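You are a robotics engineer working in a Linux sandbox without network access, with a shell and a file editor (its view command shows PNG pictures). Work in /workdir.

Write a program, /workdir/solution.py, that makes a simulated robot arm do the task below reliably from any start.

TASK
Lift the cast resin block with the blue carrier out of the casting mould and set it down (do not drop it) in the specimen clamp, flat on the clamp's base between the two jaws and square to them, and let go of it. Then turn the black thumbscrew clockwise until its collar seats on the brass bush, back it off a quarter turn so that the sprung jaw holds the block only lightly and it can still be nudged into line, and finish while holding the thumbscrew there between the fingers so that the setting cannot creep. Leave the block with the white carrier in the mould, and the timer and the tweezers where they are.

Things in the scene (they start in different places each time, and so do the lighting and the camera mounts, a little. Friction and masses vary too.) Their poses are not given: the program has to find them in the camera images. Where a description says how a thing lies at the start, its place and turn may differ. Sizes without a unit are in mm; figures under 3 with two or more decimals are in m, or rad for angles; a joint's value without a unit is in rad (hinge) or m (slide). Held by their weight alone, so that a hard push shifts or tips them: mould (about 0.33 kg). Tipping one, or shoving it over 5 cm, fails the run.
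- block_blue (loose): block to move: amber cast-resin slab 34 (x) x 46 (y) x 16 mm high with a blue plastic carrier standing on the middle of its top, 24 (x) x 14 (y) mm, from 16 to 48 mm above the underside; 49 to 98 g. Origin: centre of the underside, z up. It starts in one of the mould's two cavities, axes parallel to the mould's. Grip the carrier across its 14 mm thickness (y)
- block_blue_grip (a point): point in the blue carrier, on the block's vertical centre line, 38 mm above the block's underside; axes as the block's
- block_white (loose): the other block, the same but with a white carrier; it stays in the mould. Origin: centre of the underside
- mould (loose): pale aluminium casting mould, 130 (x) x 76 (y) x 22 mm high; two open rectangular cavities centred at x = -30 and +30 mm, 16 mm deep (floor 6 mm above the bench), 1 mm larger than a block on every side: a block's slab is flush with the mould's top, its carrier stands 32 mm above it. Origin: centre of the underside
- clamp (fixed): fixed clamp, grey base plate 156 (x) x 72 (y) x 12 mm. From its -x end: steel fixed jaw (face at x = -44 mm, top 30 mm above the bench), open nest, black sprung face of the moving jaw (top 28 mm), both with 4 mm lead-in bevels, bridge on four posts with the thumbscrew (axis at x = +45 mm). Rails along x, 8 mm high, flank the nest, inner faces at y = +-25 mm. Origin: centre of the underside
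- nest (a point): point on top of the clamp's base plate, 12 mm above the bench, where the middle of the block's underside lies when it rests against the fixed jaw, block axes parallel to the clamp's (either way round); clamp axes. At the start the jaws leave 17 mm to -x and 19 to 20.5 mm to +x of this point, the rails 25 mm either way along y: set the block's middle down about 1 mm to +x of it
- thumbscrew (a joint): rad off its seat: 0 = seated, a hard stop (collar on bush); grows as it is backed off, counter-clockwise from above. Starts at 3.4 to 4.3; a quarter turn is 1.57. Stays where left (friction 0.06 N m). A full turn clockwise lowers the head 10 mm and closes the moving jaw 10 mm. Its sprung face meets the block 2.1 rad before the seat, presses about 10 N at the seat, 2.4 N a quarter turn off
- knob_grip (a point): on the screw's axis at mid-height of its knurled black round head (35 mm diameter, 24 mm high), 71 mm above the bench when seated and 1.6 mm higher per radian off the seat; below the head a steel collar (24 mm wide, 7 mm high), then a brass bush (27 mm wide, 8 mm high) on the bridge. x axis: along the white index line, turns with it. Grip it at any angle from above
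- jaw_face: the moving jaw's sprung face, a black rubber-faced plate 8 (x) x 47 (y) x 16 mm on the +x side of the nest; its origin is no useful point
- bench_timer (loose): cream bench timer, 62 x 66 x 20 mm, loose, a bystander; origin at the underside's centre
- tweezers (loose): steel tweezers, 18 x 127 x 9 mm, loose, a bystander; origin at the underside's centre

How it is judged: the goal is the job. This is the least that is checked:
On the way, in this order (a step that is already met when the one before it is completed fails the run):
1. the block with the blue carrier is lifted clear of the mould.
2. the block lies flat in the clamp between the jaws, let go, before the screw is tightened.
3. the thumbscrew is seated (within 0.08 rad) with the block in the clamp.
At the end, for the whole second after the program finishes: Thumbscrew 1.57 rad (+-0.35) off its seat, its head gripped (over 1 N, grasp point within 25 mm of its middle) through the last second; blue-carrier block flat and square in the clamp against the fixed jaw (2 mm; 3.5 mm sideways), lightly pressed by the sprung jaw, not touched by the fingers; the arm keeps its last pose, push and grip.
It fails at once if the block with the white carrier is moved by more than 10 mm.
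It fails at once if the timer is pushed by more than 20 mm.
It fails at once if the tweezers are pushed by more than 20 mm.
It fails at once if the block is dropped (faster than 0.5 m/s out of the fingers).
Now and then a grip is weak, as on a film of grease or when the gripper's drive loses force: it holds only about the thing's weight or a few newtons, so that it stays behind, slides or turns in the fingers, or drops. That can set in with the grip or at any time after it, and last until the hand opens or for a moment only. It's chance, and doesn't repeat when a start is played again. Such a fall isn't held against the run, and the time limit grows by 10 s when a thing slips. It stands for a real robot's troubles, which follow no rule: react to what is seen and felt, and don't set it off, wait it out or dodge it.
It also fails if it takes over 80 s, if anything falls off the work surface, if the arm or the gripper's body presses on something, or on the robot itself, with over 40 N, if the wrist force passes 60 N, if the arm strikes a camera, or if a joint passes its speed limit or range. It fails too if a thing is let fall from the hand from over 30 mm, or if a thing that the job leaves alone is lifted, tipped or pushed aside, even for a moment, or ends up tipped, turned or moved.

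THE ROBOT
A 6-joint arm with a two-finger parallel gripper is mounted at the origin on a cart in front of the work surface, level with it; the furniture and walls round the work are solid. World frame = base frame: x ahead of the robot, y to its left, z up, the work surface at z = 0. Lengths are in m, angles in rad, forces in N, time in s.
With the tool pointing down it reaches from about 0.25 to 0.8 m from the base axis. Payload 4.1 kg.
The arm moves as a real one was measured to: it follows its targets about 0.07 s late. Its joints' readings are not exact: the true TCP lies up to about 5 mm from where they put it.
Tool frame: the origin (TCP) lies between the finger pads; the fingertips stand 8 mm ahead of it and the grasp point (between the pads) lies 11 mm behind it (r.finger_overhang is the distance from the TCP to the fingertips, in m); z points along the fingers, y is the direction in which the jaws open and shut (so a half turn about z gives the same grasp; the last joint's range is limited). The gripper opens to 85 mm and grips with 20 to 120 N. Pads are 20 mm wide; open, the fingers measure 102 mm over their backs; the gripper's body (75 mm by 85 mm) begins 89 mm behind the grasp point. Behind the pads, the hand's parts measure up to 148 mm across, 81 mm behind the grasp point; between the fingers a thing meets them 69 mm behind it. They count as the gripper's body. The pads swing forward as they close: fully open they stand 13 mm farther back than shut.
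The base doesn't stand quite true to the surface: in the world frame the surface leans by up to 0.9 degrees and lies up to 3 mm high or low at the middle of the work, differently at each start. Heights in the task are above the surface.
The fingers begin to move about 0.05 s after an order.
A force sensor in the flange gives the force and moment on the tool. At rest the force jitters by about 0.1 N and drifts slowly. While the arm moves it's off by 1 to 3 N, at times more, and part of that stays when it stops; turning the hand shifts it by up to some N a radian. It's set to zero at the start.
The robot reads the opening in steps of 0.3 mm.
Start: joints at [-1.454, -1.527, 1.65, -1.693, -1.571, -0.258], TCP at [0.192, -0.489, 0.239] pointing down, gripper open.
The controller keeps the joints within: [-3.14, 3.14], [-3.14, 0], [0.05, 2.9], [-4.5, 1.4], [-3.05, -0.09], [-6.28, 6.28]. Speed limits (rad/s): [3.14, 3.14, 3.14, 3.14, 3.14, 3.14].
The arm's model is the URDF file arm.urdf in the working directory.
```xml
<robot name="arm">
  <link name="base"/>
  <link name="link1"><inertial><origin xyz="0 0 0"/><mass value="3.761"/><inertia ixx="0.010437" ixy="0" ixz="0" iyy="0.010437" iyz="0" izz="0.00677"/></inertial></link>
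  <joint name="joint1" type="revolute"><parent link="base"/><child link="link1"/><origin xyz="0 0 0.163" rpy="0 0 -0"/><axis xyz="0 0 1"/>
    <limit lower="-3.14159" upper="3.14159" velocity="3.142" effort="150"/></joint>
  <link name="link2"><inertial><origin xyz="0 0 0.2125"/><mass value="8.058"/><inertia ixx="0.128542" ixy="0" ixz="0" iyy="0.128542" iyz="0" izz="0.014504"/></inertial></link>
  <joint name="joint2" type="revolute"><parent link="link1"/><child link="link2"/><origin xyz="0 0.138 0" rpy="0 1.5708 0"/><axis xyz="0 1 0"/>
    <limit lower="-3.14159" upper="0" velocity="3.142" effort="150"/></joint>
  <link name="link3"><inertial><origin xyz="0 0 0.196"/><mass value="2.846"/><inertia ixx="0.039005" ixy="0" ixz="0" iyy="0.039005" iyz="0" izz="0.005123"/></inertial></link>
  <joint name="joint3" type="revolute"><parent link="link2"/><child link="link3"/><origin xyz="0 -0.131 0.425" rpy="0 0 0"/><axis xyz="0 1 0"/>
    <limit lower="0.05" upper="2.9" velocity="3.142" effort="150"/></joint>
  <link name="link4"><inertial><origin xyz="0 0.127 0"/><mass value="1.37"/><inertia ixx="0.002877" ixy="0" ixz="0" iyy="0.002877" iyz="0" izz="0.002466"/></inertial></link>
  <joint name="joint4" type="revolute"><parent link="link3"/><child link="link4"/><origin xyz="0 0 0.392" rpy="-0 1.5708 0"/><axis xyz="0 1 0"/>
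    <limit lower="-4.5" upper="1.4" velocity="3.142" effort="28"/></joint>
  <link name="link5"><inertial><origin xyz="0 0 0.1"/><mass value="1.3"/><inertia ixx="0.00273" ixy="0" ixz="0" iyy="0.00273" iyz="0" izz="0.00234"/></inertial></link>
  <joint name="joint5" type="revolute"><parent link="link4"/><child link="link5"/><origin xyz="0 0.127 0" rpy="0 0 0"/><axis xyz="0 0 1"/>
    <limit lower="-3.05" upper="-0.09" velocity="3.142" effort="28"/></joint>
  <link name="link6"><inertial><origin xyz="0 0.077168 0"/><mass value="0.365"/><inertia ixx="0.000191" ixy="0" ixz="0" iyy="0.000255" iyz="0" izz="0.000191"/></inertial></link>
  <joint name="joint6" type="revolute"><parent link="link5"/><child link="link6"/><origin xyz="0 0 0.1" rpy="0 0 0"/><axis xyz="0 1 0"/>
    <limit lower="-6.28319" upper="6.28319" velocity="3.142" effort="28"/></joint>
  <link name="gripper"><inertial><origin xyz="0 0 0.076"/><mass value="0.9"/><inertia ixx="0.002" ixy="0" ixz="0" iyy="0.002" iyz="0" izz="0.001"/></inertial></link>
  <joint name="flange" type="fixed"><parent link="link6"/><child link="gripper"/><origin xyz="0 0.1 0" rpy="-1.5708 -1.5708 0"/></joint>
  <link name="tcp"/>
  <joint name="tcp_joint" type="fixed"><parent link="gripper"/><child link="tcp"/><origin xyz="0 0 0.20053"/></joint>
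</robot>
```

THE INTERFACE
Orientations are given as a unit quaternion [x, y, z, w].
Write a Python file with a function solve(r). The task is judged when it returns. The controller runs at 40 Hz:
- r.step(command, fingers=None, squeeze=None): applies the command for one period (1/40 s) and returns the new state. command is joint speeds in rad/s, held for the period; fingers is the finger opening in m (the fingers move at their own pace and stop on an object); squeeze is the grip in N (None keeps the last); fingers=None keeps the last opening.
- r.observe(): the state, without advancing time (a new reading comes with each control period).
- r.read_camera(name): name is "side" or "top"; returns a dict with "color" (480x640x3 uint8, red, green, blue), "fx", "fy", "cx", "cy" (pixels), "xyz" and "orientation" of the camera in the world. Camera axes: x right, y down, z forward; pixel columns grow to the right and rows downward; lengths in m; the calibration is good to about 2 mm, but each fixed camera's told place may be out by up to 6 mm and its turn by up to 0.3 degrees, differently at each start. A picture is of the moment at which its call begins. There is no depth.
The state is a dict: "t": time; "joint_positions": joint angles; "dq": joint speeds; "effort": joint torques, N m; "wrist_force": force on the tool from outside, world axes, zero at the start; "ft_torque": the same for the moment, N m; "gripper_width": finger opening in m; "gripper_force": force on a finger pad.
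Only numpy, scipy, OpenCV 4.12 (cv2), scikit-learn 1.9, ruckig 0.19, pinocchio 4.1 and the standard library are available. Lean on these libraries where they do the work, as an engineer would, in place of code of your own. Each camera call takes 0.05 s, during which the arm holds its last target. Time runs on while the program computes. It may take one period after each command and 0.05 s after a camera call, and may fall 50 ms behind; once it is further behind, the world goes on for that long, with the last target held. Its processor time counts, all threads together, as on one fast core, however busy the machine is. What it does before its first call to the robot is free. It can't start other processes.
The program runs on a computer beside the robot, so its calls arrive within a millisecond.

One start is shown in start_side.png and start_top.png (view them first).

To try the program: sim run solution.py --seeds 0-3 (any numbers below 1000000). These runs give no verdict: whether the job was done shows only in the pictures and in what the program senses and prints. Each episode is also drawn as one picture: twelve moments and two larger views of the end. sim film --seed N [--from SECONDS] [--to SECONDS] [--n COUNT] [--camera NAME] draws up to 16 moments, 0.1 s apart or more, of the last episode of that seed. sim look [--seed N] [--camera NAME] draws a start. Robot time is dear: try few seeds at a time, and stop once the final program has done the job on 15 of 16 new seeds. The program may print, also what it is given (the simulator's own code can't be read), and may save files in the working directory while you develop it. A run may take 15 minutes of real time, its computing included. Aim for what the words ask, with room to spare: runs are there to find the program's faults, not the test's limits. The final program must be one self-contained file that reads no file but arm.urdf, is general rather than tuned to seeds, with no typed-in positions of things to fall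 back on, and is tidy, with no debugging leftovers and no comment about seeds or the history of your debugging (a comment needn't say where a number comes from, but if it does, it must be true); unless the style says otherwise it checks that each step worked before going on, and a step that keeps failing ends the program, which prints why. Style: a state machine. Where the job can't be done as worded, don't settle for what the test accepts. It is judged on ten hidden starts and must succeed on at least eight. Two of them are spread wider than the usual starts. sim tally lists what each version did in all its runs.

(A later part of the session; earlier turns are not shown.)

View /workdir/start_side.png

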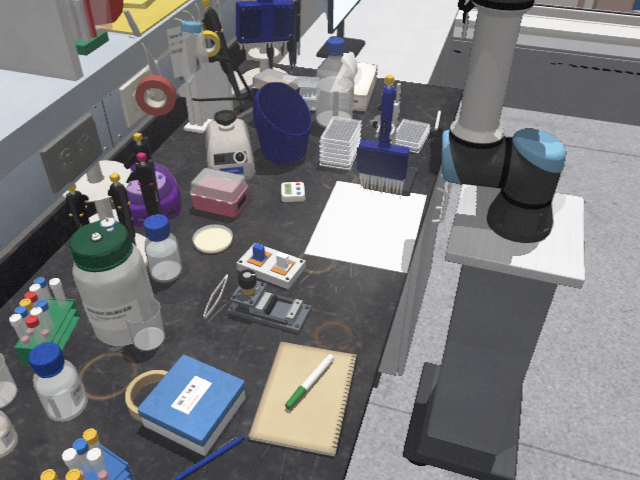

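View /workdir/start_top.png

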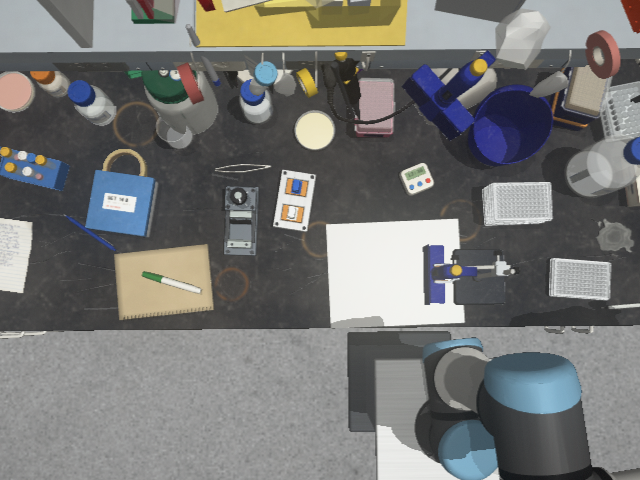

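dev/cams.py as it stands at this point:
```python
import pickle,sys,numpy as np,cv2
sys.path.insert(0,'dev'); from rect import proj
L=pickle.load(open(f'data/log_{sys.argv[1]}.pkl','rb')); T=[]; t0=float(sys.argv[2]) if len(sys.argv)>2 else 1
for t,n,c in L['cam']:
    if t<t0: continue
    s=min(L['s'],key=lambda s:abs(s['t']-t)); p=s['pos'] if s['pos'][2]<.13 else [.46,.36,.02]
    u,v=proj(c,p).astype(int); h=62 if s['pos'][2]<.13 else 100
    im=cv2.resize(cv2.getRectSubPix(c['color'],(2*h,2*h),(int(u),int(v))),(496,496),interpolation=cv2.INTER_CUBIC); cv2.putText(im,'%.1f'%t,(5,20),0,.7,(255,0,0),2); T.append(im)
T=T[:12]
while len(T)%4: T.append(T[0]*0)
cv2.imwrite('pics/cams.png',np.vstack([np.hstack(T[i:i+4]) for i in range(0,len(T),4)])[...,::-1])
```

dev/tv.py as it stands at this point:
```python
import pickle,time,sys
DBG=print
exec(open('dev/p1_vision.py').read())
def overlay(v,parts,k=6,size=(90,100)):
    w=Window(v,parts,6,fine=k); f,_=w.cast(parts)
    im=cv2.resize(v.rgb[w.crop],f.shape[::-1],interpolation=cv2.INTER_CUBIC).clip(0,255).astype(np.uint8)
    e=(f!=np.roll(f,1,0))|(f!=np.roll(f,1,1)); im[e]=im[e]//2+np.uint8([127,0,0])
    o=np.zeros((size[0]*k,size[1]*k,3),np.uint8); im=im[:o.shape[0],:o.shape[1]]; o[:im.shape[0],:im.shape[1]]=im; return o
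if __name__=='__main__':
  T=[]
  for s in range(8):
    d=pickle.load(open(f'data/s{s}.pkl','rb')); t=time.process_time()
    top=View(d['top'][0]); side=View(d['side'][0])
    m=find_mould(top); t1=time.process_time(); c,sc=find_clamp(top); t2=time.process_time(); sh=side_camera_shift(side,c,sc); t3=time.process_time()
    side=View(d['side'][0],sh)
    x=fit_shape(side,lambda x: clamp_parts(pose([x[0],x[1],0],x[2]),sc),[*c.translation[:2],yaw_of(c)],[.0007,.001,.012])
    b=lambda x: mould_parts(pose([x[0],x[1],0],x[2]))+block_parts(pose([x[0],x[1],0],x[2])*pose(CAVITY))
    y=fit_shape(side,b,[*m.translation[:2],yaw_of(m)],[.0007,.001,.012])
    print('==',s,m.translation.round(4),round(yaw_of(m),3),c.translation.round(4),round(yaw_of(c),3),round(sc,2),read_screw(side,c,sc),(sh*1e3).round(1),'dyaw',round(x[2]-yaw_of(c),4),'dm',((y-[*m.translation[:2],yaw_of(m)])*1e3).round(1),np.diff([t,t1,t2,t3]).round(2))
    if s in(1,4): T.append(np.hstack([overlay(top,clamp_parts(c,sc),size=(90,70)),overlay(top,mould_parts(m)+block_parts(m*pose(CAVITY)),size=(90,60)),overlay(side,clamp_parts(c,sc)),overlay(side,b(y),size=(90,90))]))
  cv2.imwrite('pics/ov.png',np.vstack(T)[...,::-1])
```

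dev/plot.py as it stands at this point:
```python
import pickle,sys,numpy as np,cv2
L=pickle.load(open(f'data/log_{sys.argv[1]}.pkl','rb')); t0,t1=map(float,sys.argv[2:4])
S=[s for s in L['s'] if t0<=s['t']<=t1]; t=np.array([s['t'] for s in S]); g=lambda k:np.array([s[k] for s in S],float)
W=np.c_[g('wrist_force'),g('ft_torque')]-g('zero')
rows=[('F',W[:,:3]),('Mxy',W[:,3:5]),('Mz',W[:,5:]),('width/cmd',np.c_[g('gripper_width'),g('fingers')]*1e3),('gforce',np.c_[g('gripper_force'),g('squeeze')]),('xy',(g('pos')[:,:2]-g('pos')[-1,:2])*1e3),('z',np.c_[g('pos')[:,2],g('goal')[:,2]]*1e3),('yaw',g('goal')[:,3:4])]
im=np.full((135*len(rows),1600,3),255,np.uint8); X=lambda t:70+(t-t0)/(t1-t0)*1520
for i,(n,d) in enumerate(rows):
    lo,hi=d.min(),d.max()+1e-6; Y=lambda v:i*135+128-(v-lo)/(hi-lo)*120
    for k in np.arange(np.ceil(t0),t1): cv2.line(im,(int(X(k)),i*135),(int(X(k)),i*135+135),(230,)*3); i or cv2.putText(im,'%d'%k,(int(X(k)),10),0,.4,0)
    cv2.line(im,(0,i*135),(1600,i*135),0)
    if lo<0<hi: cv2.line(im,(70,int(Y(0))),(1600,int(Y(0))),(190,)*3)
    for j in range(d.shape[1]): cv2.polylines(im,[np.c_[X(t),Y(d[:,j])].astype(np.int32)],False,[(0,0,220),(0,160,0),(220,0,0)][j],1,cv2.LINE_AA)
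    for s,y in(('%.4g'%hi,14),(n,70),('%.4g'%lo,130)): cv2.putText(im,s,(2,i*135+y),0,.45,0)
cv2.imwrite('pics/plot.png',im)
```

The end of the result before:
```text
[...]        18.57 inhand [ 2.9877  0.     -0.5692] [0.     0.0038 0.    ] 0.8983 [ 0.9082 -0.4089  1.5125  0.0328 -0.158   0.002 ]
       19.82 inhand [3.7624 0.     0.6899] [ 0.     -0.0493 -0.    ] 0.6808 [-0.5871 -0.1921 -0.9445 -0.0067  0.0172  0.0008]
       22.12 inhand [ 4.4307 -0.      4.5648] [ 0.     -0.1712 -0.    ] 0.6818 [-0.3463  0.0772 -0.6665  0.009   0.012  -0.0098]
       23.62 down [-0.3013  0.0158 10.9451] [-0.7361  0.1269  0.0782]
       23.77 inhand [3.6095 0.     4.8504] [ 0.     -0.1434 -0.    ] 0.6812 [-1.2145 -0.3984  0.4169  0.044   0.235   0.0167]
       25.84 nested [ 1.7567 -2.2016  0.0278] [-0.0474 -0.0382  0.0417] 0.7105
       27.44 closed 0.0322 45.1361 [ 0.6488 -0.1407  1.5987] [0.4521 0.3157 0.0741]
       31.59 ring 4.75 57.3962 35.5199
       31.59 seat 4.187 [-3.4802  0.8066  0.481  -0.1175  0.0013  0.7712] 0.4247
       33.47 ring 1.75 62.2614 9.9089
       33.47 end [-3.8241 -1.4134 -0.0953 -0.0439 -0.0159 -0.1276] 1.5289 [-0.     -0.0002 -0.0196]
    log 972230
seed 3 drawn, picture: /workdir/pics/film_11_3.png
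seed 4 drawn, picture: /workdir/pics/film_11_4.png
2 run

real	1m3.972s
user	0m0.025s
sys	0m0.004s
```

```bash
cd /workdir; python3 dev/plot.py 624551 5 33.5; python3 dev/cams.py 624551; cp pics/cams.png pics/cams1.png; python3 dev/cams.py 972230
```

View /workdir/pics/plot.png

View /workdir/pics/cams1.png

View /workdir/pics/cams.png

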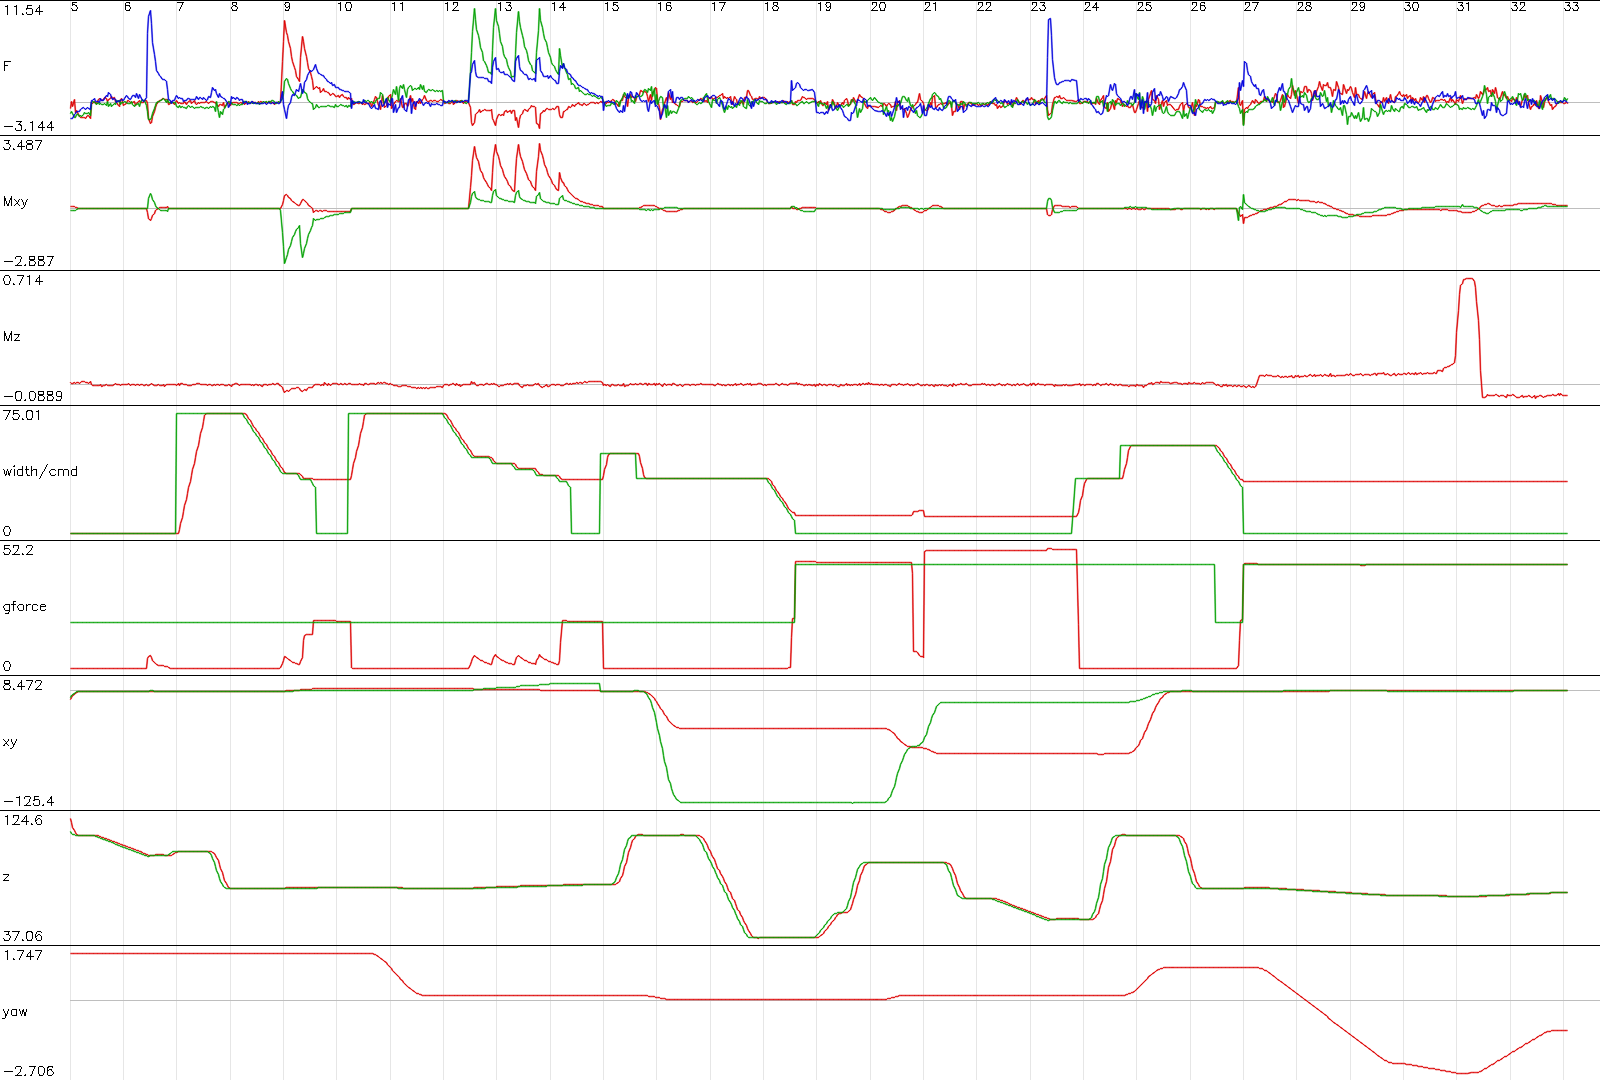

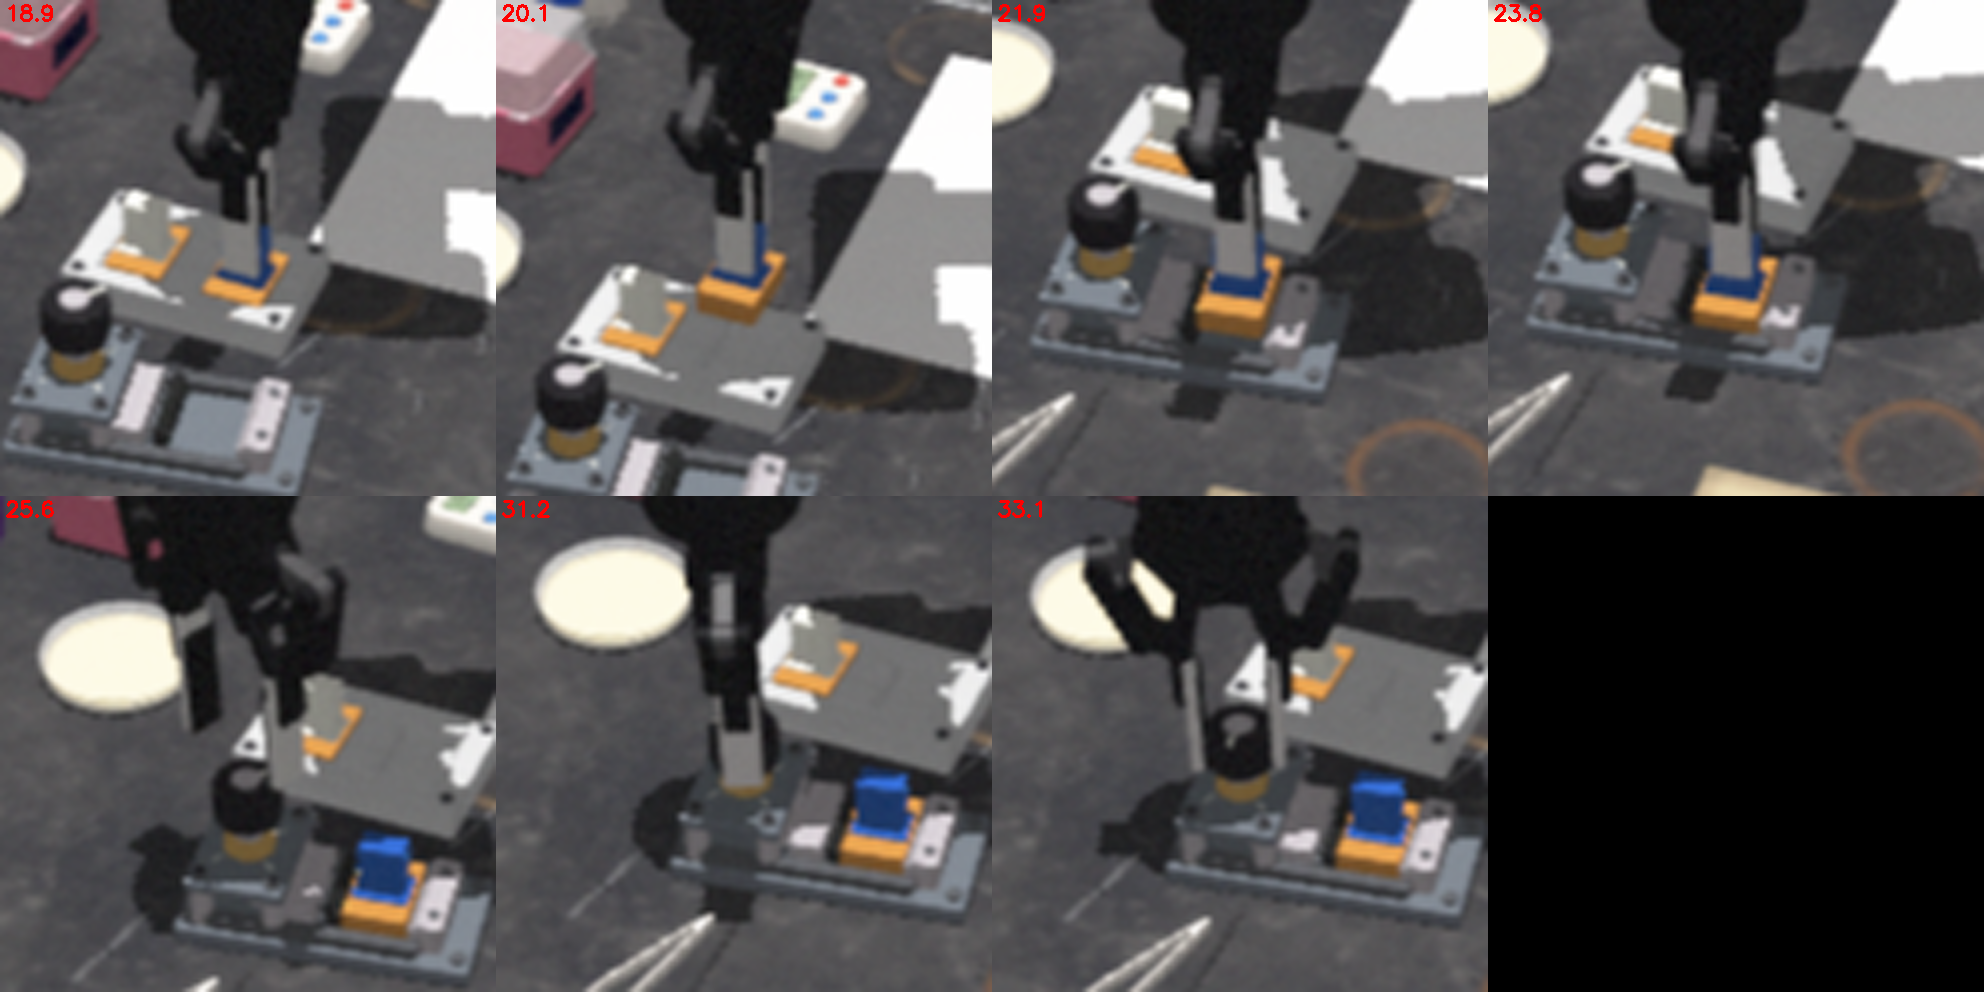

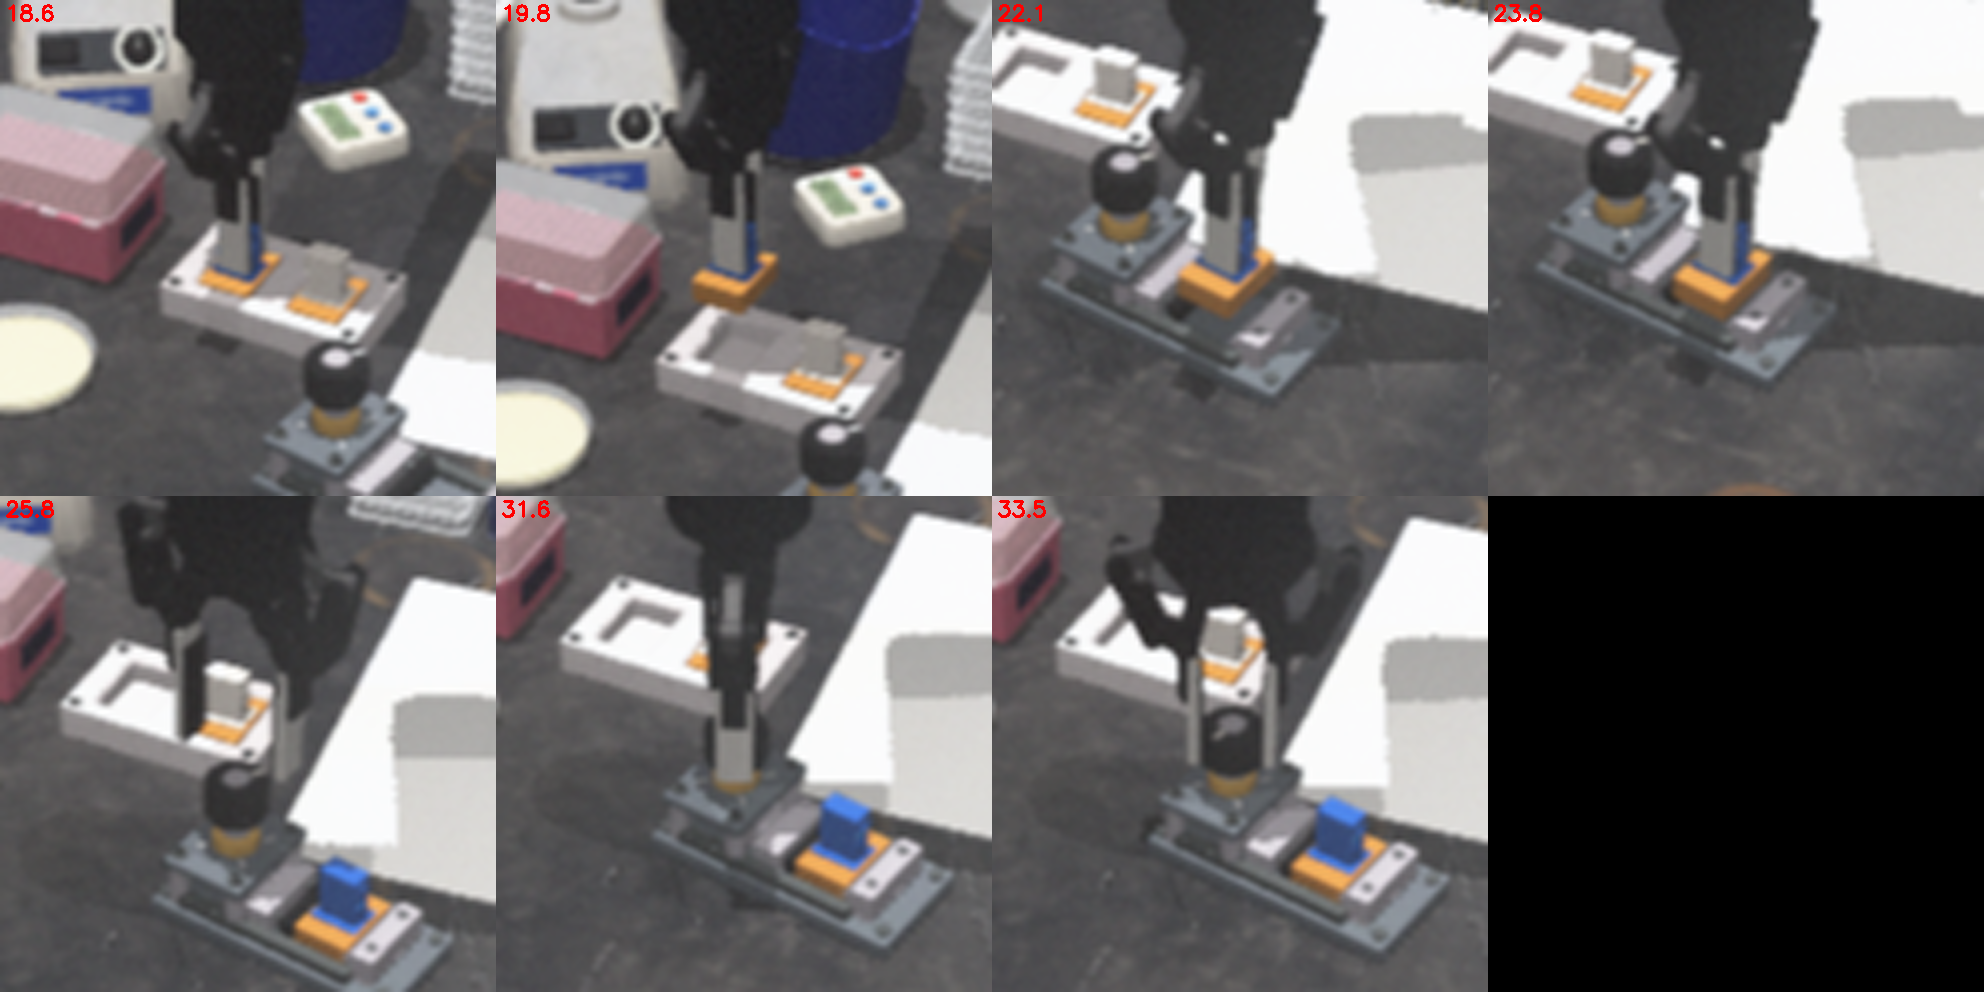

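```bash
cd /workdir; python3 dev/plot.py 972230 17 25; cat > dev/th.py <<'E'
import pickle,time,sys
DBG=lambda *a:0
exec(open('dev/p1_vision.py').read()+open('dev/p2_arm.py').read()+open('dev/p3_job.py').read())
np.set_printoptions(suppress=True,precision=3)
def ov(v,parts,ref,img,k=9):
    w=Window(v,ref,8,fine=k); f,_=w.cast(parts)
    im=cv2.resize(img[w.crop],f.shape[::-1],interpolation=cv2.INTER_NEAREST).clip(0,255).astype(np.uint8)
    e=(f!=np.roll(f,1,0))|(f!=np.roll(f,1,1)); im[e]=(0,255,0)
    o=np.zeros((52*k,44*k,3),np.uint8); im=im[:o.shape[0],:o.shape[1]]; o[:im.shape[0],:im.shape[1]]=im; return o
L=pickle.load(open(f'data/log_{sys.argv[1]}.pkl','rb'))
top=View(L['cam'][0][2]); c,sc=find_clamp(top); sh=side_camera_shift(View(L['cam'][1][2]),c,sc); m=find_mould(top,View(L['cam'][1][2],sh))
A,B=[],[]
for t,n,cam in L['cam'][1:6]:
    s=min(L['s'],key=lambda s:abs(s['t']-t)); v=View(cam,sh); h=hand_frame(s['goal']); e=h*pose(-GRIP_HEIGHT*UP) if t>1 else m*pose(CAVITY)
    parts=block_parts(e)+clamp_parts(c,sc)+mould_parts(m)+(finger_parts(h,.014) if t>1 else [])
    A.append(ov(v,parts,block_parts(e),v.rgb)); B.append(ov(v,parts,block_parts(e),np.dstack([v.hue*127+128]*3)))
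cv2.imwrite('pics/ov.png',np.vstack([np.hstack(A),np.hstack(B)])[...,::-1])
E
python3 dev/th.py 972230
```

View /workdir/pics/plot.png

View /workdir/pics/ov.png

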